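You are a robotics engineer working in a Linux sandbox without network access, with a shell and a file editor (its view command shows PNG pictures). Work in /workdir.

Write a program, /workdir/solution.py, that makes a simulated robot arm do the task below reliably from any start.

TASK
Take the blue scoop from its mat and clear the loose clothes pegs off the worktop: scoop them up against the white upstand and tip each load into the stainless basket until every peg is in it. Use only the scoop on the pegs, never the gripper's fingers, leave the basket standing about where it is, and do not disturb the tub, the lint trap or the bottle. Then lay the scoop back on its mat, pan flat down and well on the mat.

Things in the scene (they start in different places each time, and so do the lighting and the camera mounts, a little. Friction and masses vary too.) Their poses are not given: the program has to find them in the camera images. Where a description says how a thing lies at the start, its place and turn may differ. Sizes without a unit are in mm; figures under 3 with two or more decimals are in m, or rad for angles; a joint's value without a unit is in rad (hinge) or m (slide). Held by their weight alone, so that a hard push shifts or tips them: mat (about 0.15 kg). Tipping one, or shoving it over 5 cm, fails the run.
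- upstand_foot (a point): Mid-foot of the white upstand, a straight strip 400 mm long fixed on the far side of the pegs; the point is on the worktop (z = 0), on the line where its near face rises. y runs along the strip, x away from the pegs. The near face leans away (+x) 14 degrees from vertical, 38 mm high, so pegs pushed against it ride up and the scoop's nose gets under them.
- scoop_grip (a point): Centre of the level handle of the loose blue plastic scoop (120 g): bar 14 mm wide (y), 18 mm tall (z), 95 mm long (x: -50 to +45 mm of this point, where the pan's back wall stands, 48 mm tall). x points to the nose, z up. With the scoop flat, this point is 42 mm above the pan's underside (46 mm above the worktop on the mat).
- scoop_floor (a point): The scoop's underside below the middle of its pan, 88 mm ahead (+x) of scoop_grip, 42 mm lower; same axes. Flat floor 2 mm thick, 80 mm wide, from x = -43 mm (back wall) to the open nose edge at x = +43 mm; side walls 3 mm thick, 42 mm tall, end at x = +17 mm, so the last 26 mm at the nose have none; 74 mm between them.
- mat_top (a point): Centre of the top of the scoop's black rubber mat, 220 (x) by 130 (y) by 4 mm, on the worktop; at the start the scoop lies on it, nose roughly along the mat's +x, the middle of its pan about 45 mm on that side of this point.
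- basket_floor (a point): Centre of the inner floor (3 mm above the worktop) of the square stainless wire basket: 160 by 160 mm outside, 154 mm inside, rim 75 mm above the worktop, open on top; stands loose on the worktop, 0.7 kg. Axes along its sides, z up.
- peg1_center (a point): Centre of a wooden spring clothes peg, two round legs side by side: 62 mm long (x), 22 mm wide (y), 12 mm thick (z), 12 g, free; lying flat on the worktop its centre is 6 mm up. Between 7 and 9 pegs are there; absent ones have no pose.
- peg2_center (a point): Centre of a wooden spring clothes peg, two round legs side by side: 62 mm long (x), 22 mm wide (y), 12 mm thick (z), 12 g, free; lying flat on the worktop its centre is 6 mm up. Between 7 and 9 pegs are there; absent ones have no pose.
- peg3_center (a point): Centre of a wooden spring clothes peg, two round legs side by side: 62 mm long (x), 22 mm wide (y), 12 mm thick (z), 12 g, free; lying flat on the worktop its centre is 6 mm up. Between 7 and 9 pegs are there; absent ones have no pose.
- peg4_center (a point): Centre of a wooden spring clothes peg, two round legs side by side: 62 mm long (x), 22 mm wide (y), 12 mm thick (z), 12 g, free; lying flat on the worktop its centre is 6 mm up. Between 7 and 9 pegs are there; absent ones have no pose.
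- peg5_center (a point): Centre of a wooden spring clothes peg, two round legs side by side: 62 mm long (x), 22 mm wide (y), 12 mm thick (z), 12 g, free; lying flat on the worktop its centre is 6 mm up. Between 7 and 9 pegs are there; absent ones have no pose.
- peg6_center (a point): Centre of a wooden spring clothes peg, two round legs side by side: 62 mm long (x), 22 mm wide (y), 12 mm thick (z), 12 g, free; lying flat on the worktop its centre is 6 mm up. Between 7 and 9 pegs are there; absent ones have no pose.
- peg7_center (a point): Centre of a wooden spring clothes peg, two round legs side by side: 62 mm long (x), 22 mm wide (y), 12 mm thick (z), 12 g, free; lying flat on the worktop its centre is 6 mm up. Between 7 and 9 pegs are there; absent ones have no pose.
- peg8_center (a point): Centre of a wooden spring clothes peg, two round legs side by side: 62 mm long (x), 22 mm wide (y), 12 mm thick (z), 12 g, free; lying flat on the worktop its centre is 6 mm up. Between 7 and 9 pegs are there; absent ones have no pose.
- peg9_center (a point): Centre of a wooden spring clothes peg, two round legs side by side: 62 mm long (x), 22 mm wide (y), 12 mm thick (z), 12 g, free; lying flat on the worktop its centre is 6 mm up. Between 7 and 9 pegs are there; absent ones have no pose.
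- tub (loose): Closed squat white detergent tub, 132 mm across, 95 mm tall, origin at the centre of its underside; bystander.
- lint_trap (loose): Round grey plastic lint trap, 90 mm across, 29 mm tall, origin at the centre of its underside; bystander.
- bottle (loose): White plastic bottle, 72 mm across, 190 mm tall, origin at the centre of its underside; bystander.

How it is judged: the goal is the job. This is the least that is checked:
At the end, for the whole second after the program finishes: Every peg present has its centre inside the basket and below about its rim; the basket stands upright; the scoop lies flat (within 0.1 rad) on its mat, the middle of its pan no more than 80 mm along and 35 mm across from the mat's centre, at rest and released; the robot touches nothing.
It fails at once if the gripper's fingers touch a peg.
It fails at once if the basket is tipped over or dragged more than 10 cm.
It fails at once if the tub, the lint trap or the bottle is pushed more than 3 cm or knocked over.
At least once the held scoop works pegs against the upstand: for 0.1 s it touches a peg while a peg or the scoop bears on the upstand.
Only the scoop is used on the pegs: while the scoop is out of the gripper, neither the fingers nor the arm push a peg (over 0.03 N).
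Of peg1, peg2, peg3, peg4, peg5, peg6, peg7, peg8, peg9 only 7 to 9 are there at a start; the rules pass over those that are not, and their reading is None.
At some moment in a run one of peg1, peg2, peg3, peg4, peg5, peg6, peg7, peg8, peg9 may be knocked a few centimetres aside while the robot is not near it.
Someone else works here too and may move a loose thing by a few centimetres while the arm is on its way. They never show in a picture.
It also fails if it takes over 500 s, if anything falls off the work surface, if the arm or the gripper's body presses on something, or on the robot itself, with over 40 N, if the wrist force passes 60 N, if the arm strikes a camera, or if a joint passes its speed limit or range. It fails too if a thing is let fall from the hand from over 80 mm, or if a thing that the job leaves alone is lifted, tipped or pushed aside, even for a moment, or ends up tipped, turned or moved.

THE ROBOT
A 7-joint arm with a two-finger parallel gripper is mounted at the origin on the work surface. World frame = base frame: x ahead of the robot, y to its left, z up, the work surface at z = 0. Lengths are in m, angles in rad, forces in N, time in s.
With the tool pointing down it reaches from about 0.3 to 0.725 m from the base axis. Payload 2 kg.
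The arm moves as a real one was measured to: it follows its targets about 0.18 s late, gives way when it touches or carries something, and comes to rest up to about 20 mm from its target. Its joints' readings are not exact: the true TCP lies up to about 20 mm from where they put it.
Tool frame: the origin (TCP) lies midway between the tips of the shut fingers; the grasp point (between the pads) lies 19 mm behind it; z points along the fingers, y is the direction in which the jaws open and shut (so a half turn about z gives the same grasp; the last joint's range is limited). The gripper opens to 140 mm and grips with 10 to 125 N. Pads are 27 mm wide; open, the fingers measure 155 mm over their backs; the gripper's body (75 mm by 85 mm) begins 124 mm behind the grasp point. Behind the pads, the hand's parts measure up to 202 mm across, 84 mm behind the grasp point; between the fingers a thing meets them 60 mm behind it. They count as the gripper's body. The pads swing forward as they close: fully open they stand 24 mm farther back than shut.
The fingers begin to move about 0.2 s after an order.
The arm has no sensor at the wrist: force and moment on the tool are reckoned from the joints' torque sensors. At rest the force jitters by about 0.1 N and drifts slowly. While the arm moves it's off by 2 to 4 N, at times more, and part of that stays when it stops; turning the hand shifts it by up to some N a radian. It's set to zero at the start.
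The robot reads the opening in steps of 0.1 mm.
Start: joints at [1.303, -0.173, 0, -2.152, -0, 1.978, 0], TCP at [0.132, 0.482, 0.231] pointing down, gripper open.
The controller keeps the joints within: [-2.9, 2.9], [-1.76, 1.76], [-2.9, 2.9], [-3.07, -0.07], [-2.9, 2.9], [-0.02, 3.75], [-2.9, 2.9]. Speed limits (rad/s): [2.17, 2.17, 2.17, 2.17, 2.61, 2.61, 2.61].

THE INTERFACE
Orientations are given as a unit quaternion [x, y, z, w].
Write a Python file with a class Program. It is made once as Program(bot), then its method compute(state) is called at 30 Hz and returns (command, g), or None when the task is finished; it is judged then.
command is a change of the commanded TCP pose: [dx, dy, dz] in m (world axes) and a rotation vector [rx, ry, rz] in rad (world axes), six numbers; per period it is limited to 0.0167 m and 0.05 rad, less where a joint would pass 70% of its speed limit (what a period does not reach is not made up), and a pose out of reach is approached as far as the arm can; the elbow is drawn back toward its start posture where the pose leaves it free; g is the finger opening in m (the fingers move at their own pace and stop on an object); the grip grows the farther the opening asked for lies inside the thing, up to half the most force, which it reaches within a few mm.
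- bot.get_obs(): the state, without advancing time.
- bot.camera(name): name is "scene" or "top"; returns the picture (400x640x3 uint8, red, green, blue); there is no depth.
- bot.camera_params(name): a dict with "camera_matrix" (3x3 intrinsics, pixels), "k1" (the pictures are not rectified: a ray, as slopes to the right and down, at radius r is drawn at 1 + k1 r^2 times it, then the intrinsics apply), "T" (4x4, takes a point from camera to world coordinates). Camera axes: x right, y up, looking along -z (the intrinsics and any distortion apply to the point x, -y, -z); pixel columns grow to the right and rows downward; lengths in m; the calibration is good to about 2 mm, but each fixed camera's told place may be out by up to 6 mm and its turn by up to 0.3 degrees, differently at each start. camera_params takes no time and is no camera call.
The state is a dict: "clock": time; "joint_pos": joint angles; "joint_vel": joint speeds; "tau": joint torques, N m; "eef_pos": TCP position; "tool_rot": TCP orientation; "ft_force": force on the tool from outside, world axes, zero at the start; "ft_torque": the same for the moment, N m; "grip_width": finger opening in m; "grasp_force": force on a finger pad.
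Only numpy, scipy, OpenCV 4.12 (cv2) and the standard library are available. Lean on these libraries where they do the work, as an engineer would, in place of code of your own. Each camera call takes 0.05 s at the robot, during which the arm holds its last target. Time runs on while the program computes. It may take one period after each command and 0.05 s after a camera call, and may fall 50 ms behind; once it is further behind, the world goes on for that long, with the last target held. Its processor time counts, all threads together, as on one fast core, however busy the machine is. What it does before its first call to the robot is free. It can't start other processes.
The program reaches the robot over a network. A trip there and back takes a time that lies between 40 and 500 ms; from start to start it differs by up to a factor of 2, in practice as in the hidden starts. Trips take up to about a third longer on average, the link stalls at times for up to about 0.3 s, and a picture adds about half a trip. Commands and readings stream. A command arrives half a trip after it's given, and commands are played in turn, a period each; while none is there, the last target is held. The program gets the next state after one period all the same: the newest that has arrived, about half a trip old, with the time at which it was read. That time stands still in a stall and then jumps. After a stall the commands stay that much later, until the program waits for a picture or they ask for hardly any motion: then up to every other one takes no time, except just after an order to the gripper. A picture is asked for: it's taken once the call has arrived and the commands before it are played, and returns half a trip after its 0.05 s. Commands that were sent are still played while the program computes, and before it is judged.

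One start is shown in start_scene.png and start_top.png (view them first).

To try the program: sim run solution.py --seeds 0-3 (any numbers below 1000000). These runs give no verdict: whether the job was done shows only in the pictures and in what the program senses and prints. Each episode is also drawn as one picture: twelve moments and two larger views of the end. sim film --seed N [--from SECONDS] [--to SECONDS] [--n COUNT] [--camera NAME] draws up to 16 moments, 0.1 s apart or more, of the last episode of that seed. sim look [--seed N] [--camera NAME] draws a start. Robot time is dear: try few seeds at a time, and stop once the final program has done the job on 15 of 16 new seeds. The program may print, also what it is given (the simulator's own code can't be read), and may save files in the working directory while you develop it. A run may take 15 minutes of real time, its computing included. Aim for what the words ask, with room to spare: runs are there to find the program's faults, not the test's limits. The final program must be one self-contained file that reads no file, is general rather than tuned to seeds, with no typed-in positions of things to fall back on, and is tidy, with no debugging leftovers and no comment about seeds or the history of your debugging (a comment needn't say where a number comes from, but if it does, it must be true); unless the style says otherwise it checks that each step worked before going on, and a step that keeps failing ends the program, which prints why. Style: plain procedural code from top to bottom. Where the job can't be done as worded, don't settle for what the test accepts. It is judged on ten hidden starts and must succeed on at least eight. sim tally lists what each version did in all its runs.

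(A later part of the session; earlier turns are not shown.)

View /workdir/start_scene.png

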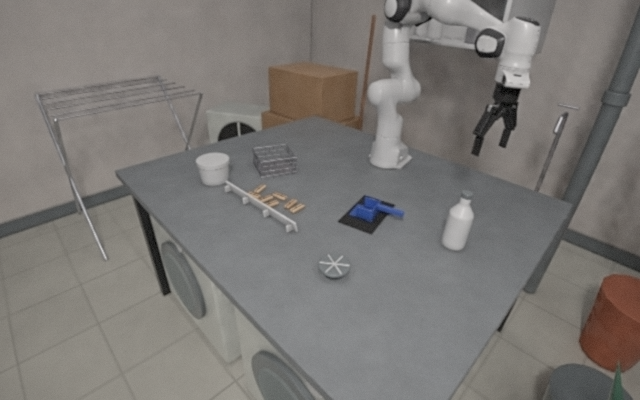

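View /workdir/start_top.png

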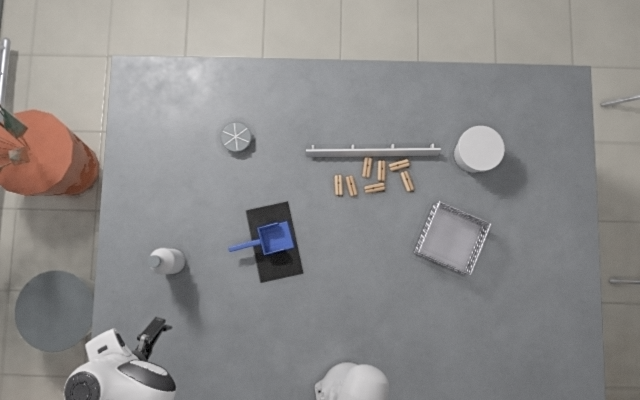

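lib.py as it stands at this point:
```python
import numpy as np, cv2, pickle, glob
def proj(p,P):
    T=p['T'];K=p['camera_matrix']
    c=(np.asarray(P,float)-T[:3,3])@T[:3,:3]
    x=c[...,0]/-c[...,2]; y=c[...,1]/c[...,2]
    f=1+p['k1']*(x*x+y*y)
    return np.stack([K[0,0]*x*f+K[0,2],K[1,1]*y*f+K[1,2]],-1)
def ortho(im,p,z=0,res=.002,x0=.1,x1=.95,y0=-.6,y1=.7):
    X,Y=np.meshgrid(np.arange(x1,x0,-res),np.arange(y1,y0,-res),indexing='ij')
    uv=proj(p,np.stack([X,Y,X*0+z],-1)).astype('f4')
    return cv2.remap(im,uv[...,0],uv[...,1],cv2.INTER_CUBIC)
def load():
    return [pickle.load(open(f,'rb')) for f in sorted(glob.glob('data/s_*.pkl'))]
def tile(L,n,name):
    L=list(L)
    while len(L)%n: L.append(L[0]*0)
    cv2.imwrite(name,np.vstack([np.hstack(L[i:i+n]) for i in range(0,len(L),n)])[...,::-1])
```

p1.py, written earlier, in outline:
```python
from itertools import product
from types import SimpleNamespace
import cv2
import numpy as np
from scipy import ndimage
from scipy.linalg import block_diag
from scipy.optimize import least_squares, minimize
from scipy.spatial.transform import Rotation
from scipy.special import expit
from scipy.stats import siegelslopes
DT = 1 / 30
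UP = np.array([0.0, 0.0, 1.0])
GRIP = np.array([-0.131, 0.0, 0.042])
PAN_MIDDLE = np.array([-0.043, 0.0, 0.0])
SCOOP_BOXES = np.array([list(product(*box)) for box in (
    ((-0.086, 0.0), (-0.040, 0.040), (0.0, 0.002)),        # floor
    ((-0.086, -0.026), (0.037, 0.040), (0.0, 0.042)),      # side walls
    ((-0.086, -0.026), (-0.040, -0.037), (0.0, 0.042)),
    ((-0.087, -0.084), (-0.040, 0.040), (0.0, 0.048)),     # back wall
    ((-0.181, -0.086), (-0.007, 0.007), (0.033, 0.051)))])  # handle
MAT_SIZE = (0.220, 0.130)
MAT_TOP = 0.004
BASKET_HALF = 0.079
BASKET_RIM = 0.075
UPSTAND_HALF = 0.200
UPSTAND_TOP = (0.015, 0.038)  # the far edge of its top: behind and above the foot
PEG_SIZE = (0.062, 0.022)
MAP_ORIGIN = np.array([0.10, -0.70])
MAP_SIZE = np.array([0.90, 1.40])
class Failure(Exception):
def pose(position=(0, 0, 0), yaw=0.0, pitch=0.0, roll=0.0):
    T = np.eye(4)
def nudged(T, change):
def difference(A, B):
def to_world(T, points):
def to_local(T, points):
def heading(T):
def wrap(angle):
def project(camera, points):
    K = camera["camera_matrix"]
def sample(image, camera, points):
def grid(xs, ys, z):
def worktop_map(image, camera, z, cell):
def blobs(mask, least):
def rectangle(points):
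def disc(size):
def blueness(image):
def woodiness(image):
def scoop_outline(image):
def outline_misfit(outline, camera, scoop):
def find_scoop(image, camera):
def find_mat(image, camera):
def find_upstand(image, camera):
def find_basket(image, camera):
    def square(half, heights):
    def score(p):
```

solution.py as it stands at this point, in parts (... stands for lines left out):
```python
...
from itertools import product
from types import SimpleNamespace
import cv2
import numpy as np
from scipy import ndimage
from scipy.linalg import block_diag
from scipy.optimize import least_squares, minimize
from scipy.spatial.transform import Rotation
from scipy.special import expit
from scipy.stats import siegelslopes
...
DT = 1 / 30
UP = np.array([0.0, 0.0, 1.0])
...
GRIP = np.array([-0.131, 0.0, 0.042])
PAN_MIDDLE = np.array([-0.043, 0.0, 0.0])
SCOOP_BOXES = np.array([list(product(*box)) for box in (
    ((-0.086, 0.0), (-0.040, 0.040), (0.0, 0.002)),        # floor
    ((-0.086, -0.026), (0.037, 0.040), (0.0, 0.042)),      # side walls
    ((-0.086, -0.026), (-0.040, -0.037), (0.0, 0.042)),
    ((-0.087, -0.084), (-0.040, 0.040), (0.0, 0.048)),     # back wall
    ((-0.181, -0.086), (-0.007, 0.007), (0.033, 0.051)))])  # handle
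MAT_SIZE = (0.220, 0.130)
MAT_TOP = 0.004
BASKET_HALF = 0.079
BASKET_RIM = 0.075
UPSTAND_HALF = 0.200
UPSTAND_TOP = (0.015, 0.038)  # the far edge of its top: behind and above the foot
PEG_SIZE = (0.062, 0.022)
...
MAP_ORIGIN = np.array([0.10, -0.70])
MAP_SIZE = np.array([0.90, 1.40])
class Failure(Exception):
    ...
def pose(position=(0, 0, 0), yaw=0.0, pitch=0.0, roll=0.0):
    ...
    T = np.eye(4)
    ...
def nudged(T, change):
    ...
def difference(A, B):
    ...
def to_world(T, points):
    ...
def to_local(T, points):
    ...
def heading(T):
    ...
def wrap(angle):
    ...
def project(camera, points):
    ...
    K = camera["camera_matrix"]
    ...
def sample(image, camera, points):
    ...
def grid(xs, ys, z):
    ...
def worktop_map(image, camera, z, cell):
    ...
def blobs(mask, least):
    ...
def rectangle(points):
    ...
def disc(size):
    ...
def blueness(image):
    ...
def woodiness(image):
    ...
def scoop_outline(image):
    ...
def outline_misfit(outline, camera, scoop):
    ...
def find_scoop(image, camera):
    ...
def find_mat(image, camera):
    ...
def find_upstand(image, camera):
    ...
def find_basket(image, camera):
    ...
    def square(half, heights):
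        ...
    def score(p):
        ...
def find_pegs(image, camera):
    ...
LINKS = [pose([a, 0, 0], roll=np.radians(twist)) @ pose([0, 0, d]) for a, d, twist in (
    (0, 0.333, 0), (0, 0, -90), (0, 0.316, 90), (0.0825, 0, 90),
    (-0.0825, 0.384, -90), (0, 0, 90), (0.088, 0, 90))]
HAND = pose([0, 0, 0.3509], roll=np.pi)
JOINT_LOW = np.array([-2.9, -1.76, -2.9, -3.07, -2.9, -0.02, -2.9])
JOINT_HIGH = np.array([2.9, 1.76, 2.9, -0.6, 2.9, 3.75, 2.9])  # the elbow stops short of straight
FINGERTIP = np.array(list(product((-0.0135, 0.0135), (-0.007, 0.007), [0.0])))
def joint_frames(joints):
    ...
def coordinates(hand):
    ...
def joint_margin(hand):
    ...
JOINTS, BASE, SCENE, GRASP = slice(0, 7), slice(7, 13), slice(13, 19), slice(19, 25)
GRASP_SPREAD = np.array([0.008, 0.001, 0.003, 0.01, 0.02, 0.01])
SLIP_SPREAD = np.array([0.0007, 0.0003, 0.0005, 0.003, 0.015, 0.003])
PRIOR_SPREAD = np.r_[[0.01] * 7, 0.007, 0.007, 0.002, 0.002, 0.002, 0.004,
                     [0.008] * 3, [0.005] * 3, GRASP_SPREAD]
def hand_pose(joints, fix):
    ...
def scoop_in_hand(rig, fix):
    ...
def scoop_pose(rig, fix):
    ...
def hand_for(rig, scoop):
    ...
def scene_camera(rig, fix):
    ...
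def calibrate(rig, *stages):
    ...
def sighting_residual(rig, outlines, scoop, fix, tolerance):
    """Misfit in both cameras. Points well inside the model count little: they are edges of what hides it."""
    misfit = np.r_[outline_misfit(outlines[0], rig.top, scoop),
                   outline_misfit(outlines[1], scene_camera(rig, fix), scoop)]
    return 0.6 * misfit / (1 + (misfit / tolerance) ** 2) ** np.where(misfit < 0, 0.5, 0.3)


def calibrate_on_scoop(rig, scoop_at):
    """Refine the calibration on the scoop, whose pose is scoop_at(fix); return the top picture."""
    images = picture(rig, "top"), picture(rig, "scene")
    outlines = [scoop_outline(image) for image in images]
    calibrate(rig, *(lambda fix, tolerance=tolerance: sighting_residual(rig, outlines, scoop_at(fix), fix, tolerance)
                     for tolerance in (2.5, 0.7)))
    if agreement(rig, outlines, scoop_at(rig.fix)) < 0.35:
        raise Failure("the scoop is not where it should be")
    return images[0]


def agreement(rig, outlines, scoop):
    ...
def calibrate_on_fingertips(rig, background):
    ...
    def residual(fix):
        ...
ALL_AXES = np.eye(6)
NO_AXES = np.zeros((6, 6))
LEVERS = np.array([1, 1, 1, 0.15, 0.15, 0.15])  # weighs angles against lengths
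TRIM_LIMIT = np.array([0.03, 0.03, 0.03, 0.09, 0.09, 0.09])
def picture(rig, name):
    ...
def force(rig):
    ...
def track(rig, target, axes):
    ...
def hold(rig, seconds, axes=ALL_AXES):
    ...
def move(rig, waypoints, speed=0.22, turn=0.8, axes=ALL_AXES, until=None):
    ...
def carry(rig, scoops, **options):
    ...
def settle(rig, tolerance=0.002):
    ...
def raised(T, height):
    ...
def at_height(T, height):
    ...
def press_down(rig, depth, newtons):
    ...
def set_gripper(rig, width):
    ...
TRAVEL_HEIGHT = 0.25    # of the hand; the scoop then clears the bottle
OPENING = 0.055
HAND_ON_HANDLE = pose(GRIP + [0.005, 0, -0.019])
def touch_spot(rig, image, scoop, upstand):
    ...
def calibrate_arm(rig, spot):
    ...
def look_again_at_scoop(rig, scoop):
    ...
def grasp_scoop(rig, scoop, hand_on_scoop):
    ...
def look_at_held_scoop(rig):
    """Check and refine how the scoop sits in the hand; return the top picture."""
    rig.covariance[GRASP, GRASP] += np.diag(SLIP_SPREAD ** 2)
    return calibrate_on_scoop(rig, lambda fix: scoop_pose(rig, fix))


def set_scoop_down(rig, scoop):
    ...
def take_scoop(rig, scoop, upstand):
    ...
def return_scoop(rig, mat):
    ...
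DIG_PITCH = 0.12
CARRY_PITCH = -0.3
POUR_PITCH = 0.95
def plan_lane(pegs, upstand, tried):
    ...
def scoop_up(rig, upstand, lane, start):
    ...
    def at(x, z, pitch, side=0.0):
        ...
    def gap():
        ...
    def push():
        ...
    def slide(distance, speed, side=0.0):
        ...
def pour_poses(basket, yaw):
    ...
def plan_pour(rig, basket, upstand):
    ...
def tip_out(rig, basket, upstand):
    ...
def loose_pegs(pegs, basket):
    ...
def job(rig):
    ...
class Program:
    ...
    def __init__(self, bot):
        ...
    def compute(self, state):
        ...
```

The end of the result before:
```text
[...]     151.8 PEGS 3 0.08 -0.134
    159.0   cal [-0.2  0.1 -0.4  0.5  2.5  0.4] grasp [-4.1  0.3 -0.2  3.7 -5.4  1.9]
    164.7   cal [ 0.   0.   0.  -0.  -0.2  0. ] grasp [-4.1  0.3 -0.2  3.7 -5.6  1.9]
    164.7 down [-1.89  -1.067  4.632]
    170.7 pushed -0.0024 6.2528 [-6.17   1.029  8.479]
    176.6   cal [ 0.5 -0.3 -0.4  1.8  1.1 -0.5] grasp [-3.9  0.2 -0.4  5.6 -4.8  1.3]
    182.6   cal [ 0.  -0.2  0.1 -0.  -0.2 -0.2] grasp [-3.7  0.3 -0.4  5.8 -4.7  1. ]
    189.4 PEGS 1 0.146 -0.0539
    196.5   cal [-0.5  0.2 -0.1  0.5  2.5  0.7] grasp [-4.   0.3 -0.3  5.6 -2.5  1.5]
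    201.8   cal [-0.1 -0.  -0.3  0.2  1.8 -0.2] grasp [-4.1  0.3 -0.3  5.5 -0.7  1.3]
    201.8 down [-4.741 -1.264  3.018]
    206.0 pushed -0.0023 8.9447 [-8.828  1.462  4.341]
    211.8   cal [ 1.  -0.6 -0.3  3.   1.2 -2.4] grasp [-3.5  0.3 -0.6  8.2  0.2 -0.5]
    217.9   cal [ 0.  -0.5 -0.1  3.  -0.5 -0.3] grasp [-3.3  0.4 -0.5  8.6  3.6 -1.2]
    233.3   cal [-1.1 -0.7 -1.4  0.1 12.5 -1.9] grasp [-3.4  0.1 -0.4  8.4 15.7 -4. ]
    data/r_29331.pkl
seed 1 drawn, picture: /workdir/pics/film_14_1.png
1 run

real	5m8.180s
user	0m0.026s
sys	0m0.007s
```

```bash
cd /workdir; cat > rv.py <<'E'
import sys
from lib import *
from p1 import *
L=[]
for n in sys.argv[1:]:
    D=pickle.load(open('data/r_%s.pkl'%n,'rb'));p=D['top'];U=D['plans'][0][2]
    res=.0016
    G=to_world(U,grid(np.arange(.07,-.17,-res),np.arange(.24,-.24,-res),.008))
    tops=[q for q in D['pics'] if q['name']=='top']
    px=lambda P:np.int32(np.c_[(.24-P[:,1])/res,(.07-P[:,0])/res])
    for t,pegs,_,r in D['plans']:
        a=[q for q in tops if q['st']['clock']<=t+.01 and q['by'][0]!='calibrate_on_scoop'][-1]
        o=sample(a['im'],p,G)
        for g in pegs: cv2.polylines(o,[px(to_local(U,to_world(pose([*g[:2],0],g[2]),[[-.025,0,0],[.025,0,0]])))],0,(0,255,0))
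        if len(r)==2: Q=np.array([[0,r[0]-.04],[r[1],r[0]-.04],[r[1],r[0]+.04],[0,r[0]+.04]])
        cv2.polylines(o,[px(Q)],0,(255,0,0))
        cv2.putText(o,'%s %d'%(n,t),(2,12),0,.45,(255,255,0))
        b=[q for q in tops if q['st']['clock']>t+8 and q['scoop'][2,0]>.2]
        L.append(np.vstack([o,sample(b[0]['im'],p,G) if b else o*0,o[:4]*0]))
    o=ortho(tops[-1]['im'],p,res=.004);L.append(cv2.resize(o,L[-1].shape[1::-1]))
tile(L,6,'a.png')
E
python3 rv.py 29331
```

View /workdir/a.png

View /workdir/pics/film_14_1.png

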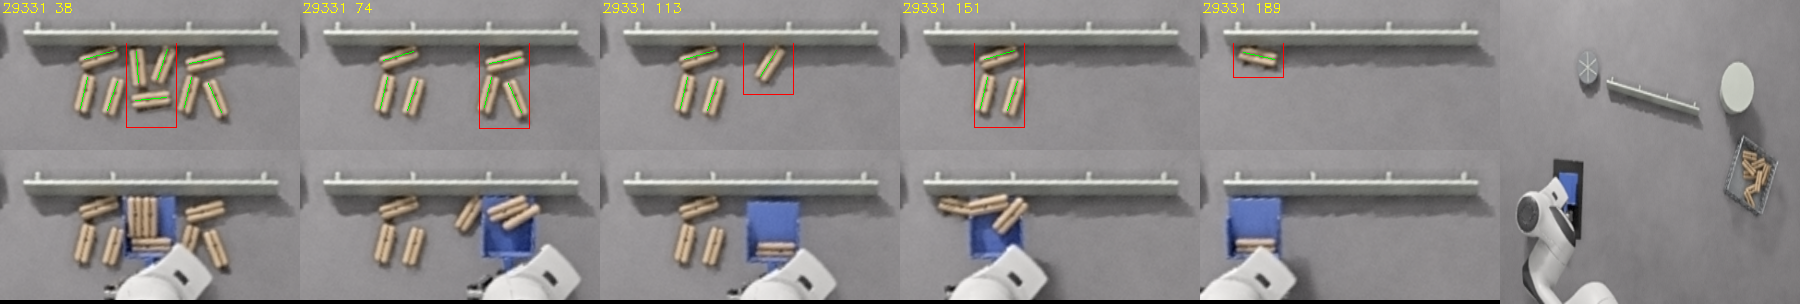

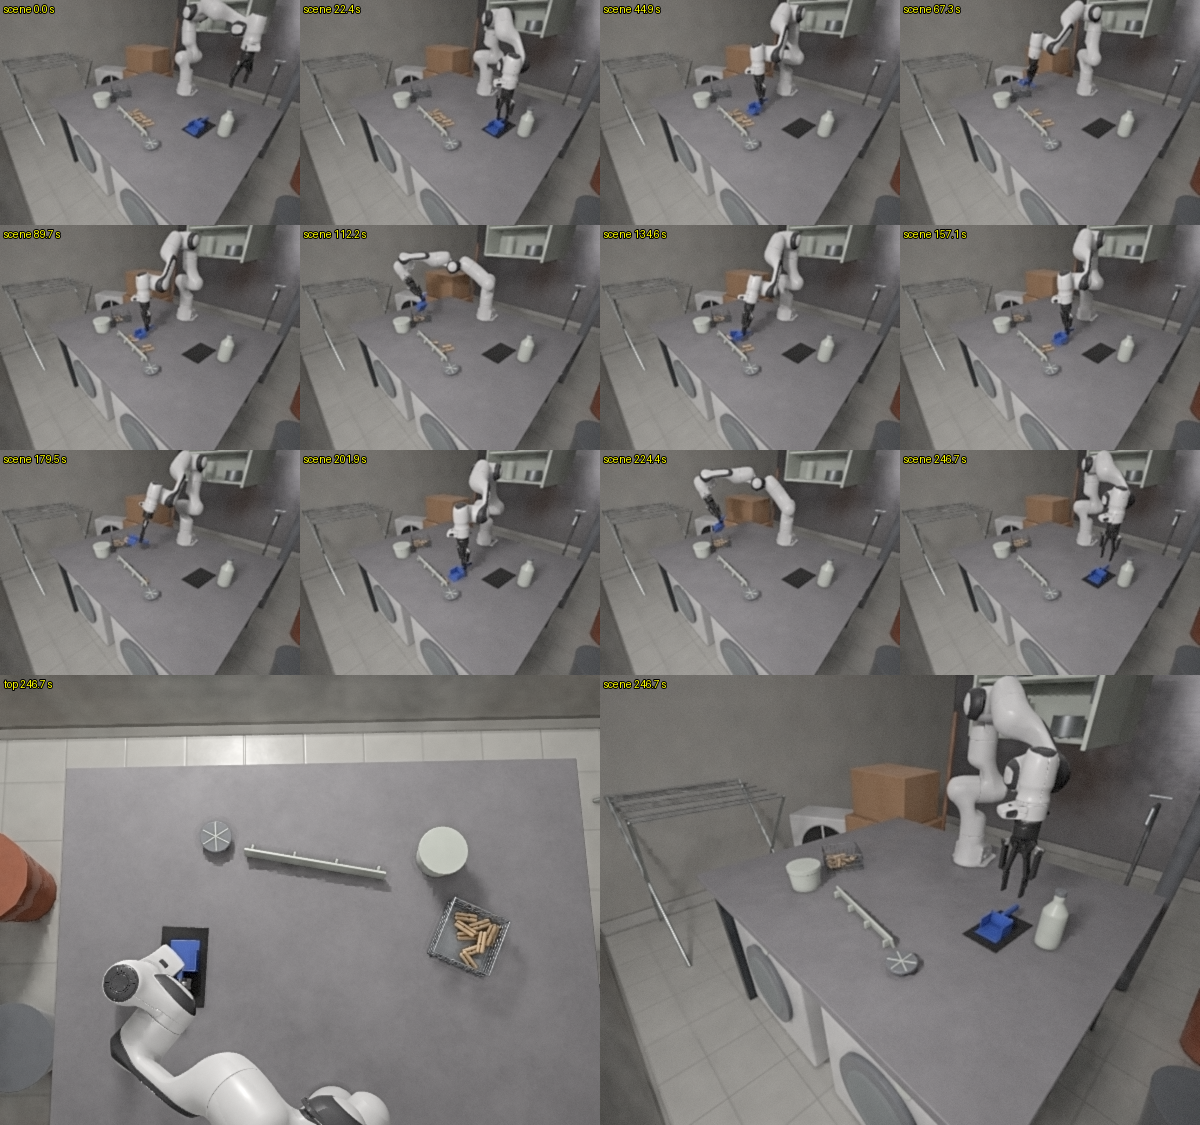

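```bash
cd /workdir; cat > lg.py <<'E'
import sys,pickle
from solution import *
np.set_printoptions(precision=1,suppress=True,linewidth=200)
D=pickle.load(open('data/r_%s.pkl'%sys.argv[1],'rb'));U=np.linalg.inv(D['plans'][0][2])
a,b=map(float,sys.argv[2:4])
def c(T): T=U@T; return np.int32(np.round(np.r_[T[:3,3],Rotation.from_matrix(T[:3,:3]).as_euler('ZYX')]*1000))
for st,tg,tr,fix,g in D['log'][::int(sys.argv[4])]:
    if a<st['clock']<b:
        S=nudged(np.eye(4),fix[GRASP])@g
        print('%.1f'%st['clock'],c(hand_pose(st['joint_pos'],fix)@S),c(tg@S)[:3],np.int32(tr*1000),st['ft_force']@U[:3,:3].T,st['joint_pos'] if len(sys.argv)>5 else '')
E
python3 lg.py 29331 158 177 9; sim film --seed 1 --from 166 --to 176 --n 12
```

```text
159.3 [-131   82   22   -4  117    3] [-134   80   24] [ 1  4  8 17  2  6] [-2.1  1.2 -2. ] 
159.6 [-131   82   22   -4  117    3] [-134   80   16] [ 0  4  8 16  3  7] [-2.1  1.1 -2. ] 
159.9 [-131   82   22   -3  117    3] [-134   80   12] [ 0  3  8 16  5  8] [-2.   1.1 -2.2] 
160.2 [-131   82   22   -2  118    2] [-134   80   12] [-1  3  8 15  6  9] [-1.5  1.  -1.9] 
160.5 [-133   81   18   -1  123   -1] [-134   80   12] [-1  3  7 15  6  9] [-1.1  1.2 -1.8] 
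160.8 [-134   80   18    0  124   -2] [-134   80   12] [-2  3  5 16  5  9] [-1.3  1.1 -1.8] 
161.1 [-135   80   17    0  125   -3] [-134   80   12] [-2  3  3 16  4  9] [-1.   1.5 -1.6] 
161.4 [-136   79   16    1  128   -4] [-134   80   12] [-1  3  2 17  1  9] [-1.4  1.4 -1. ] 
161.7 [-138   78   14    1  131   -5] [-134   80   12] [ 0  3  1 18 -1  9] [-2.5  1.9 -0.4] 
162.0 [-138   78   13    0  133   -6] [-134   80   12] [ 0  3  0 18 -4  8] [-2.7  1.7 -0.9] 
162.3 [-138   78   12    0  131   -5] [-134   80   12] [ 1  4  0 19 -8  8] [-3.7  1.5 -1. ] 
162.6 [-137   79   11    0  128   -4] [-134   80   12] [  2   4   0  20 -11   8] [-3.   0.7 -1.5] 
162.9 [-136   79   11    0  125   -2] [-134   80   11] [  2   4   0  20 -12   8] [-3.4 -0.1 -1.6] 
163.2 [-135   80   11    0  122   -1] [-134   80    6] [  2   4   0  20 -12   8] [-4.  -0.2 -1.7] 
163.5 [-135   80   11    0  122    0] [-134   80   -1] [  2   4   0  20 -12   8] [-4.2  0.4 -1.3] 
163.8 [-135   80    6    0  121    0] [-134   80   -6] [  2   4   0  20 -12   8] [-4.3  0.5  0. ] 
164.1 [-134   80    0    0  120    1] [-134   80   -7] [  2   4   0  20 -12   8] [-4.5 -0.3  3.7] 
164.4 [-133   81    0    0  115    3] [-134   80   -7] [  2   4   0  20 -12   8] [-4.3 -0.9  3.2] 
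164.7 [-132   81    0    1  114    3] [-134   80   -7] [  2   4   0  20 -12   8] [-4.6 -0.7  3.2] 
165.0 [-132   81    0    1  114    3] [-131   80   -7] [  2   4   0  20 -12   8] [-4.6 -0.6  3.1] 
165.3 [-132   81    0    0  114    3] [-119   80   -7] [  2   3   0  20 -12   8] [-4.7 -0.4  2.9] 
165.6 [-131   81    0    1  111    5] [-104   80   -7] [  2   3   0  20 -12   8] [-5.7 -0.6  3.1] 
165.9 [-123   80    0    1  107    7] [-89  80  -7] [  2   3   0  20 -12   7] [-4.7  0.   1.9] 
166.2 [-106   81    0    0   99   12] [-76  80  -7] [  2   3   0  20 -12   7] [-5.2  1.   1.8] 
166.5 [-91  84   0   0  90  16] [-72  80  -7] [  2   2   0  20 -12   8] [-5.7  1.1  1.3] 
166.8 [-73  86   1  -1  82  21] [-71  80  -7] [  1   1   0  20 -12   9] [-4.8  0.2  2.5] 
167.1 [-68  86   1  -1  81  22] [-65  80  -7] [  1   0   0  20 -12   9] [-5.3  1.7  2.2] 
167.4 [-67  86   1   2  81  22] [-57  80  -7] [  1  -1   0  20 -12  10] [-5.1  2.3  1.2] 
167.7 [-63  84   1   3  82  23] [-48  80  -7] [  1  -2   0  20 -12  10] [-5.   1.8  2.3] 
168.0 [-54  82   1   2  82  24] [-39  80  -7] [  0  -3   0  20 -12  10] [-4.1  1.7  2.4] 
168.3 [-45  81   1   1  83  25] [-30  80  -7] [  0  -3   0  20 -12  10] [-5.4  0.6  2.9] 
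168.6 [-37  81   1   0  84  25] [-21  80  -7] [  0  -3   0  20 -12  11] [-4.2 -0.2  4.3] 
168.9 [-28  81   1   0  85  26] [-12  80  -7] [  0  -3   0  20 -12  12] [-4.8  0.2  3.5] 
169.2 [-18  81   1   0  85  27] [-3 80 -7] [  0  -3   0  20 -12  13] [-3.9 -0.   3.9] 
169.4 [-12  81   1   0  88  27] [ 6 80 -7] [  0  -3   0  20 -12  14] [-4.8  1.6  5.5] 
169.8 [-5 81  1  0 92 27] [12 80 -7] [  0  -3   0  20 -12  15] [-3.8  0.6  3.9] 
170.1 [ 1 81  1  4 99 26] [12 80 -7] [  0  -3   0  20 -12  15] [-5.5 -1.   4.9] 
170.4 [  2  81   0   4 107  24] [12 80 -7] [  0  -3   0  20 -12  14] [-9.   0.1  7.2] 
170.7 [  2  81   1   4 108  24] [12 80 -7] [  0  -3   0  20 -12  14] [-9.3  0.5  7.1] 
171.0 [  2  81   1   4 108  24] [11 80 -5] [  0  -4   0  20 -12  14] [-9.3  0.6  7.1] 
171.3 [  2  81   1   4 108  24] [ 8 80  1] [  0  -4   0  20 -12  13] [-9.3  0.8  7.1] 
171.6 [  2  81   0   4 108  24] [ 9 80  9] [  0  -4   0  20 -12  13] [-9.6  0.6  8.7] 
171.9 [ 2 82  1 16 63 25] [11 80 18] [  0  -4   0  20 -12  10] [-9.4  0.5  8.6] 
172.2 [  2  82   2  19 -16  21] [12 80 28] [  0  -4   0  20 -12   5] [-10.1   1.2   9.5] 
172.5 [  3  82   8  15 -84  18] [ 7 80 43] [  0  -4   0  20 -12   0] [-10.1   2.1   5.1] 
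172.8 [   5   81   15   11 -153   13] [ 2 80 57] [  0  -3   0  20 -12  -3] [-7.8  2.8 -0.2] 
173.1 [   6   77   23    7 -218    6] [ 1 80 60] [  0  -3   0  20 -12  -5] [-5.3  0.2 -2. ] 
173.4 [   7   75   44    2 -276    5] [ 0 80 61] [ 1 -1  1 20 -8 -7] [-4.3  0.5 -2. ] 
173.7 [   3   75   47    0 -283    6] [-9 80 70] [  0   0   4  17 -10  -8] [-3.9  0.8 -0.9] 
174.0 [   4   77   50   -1 -286    9] [-19  80  79] [  0   1   7  15 -14  -8] [-3.2  0.6 -1. ] 
174.3 [  -1   82   63   -2 -299   18] [-20  80  80] [  0   1   8  10 -16  -9] [-3.7  1.9 -1.8] 
174.6 [ -11   85   77   -2 -309   23] [-20  80  80] [  0   0   8   5 -13 -10] [-4.7  2.3 -2.6] 
174.8 [ -14   85   81   -2 -311   22] [-20  80  80] [ -2   0   8   0 -10 -11] [-3.9  1.1 -3.7] 
175.2 [ -16   84   79   -1 -308   15] [-20  80  80] [ -3  -1   8  -2  -7 -12] [-3.7  1.  -3.8] 
176.9 [ -20   83   78    0 -300    7] [-20  80  81] [ -4  -2   9  -4  -5 -13] [-4.1  1.9 -3.8] 
picture: /workdir/pics/part_0_1.png
```

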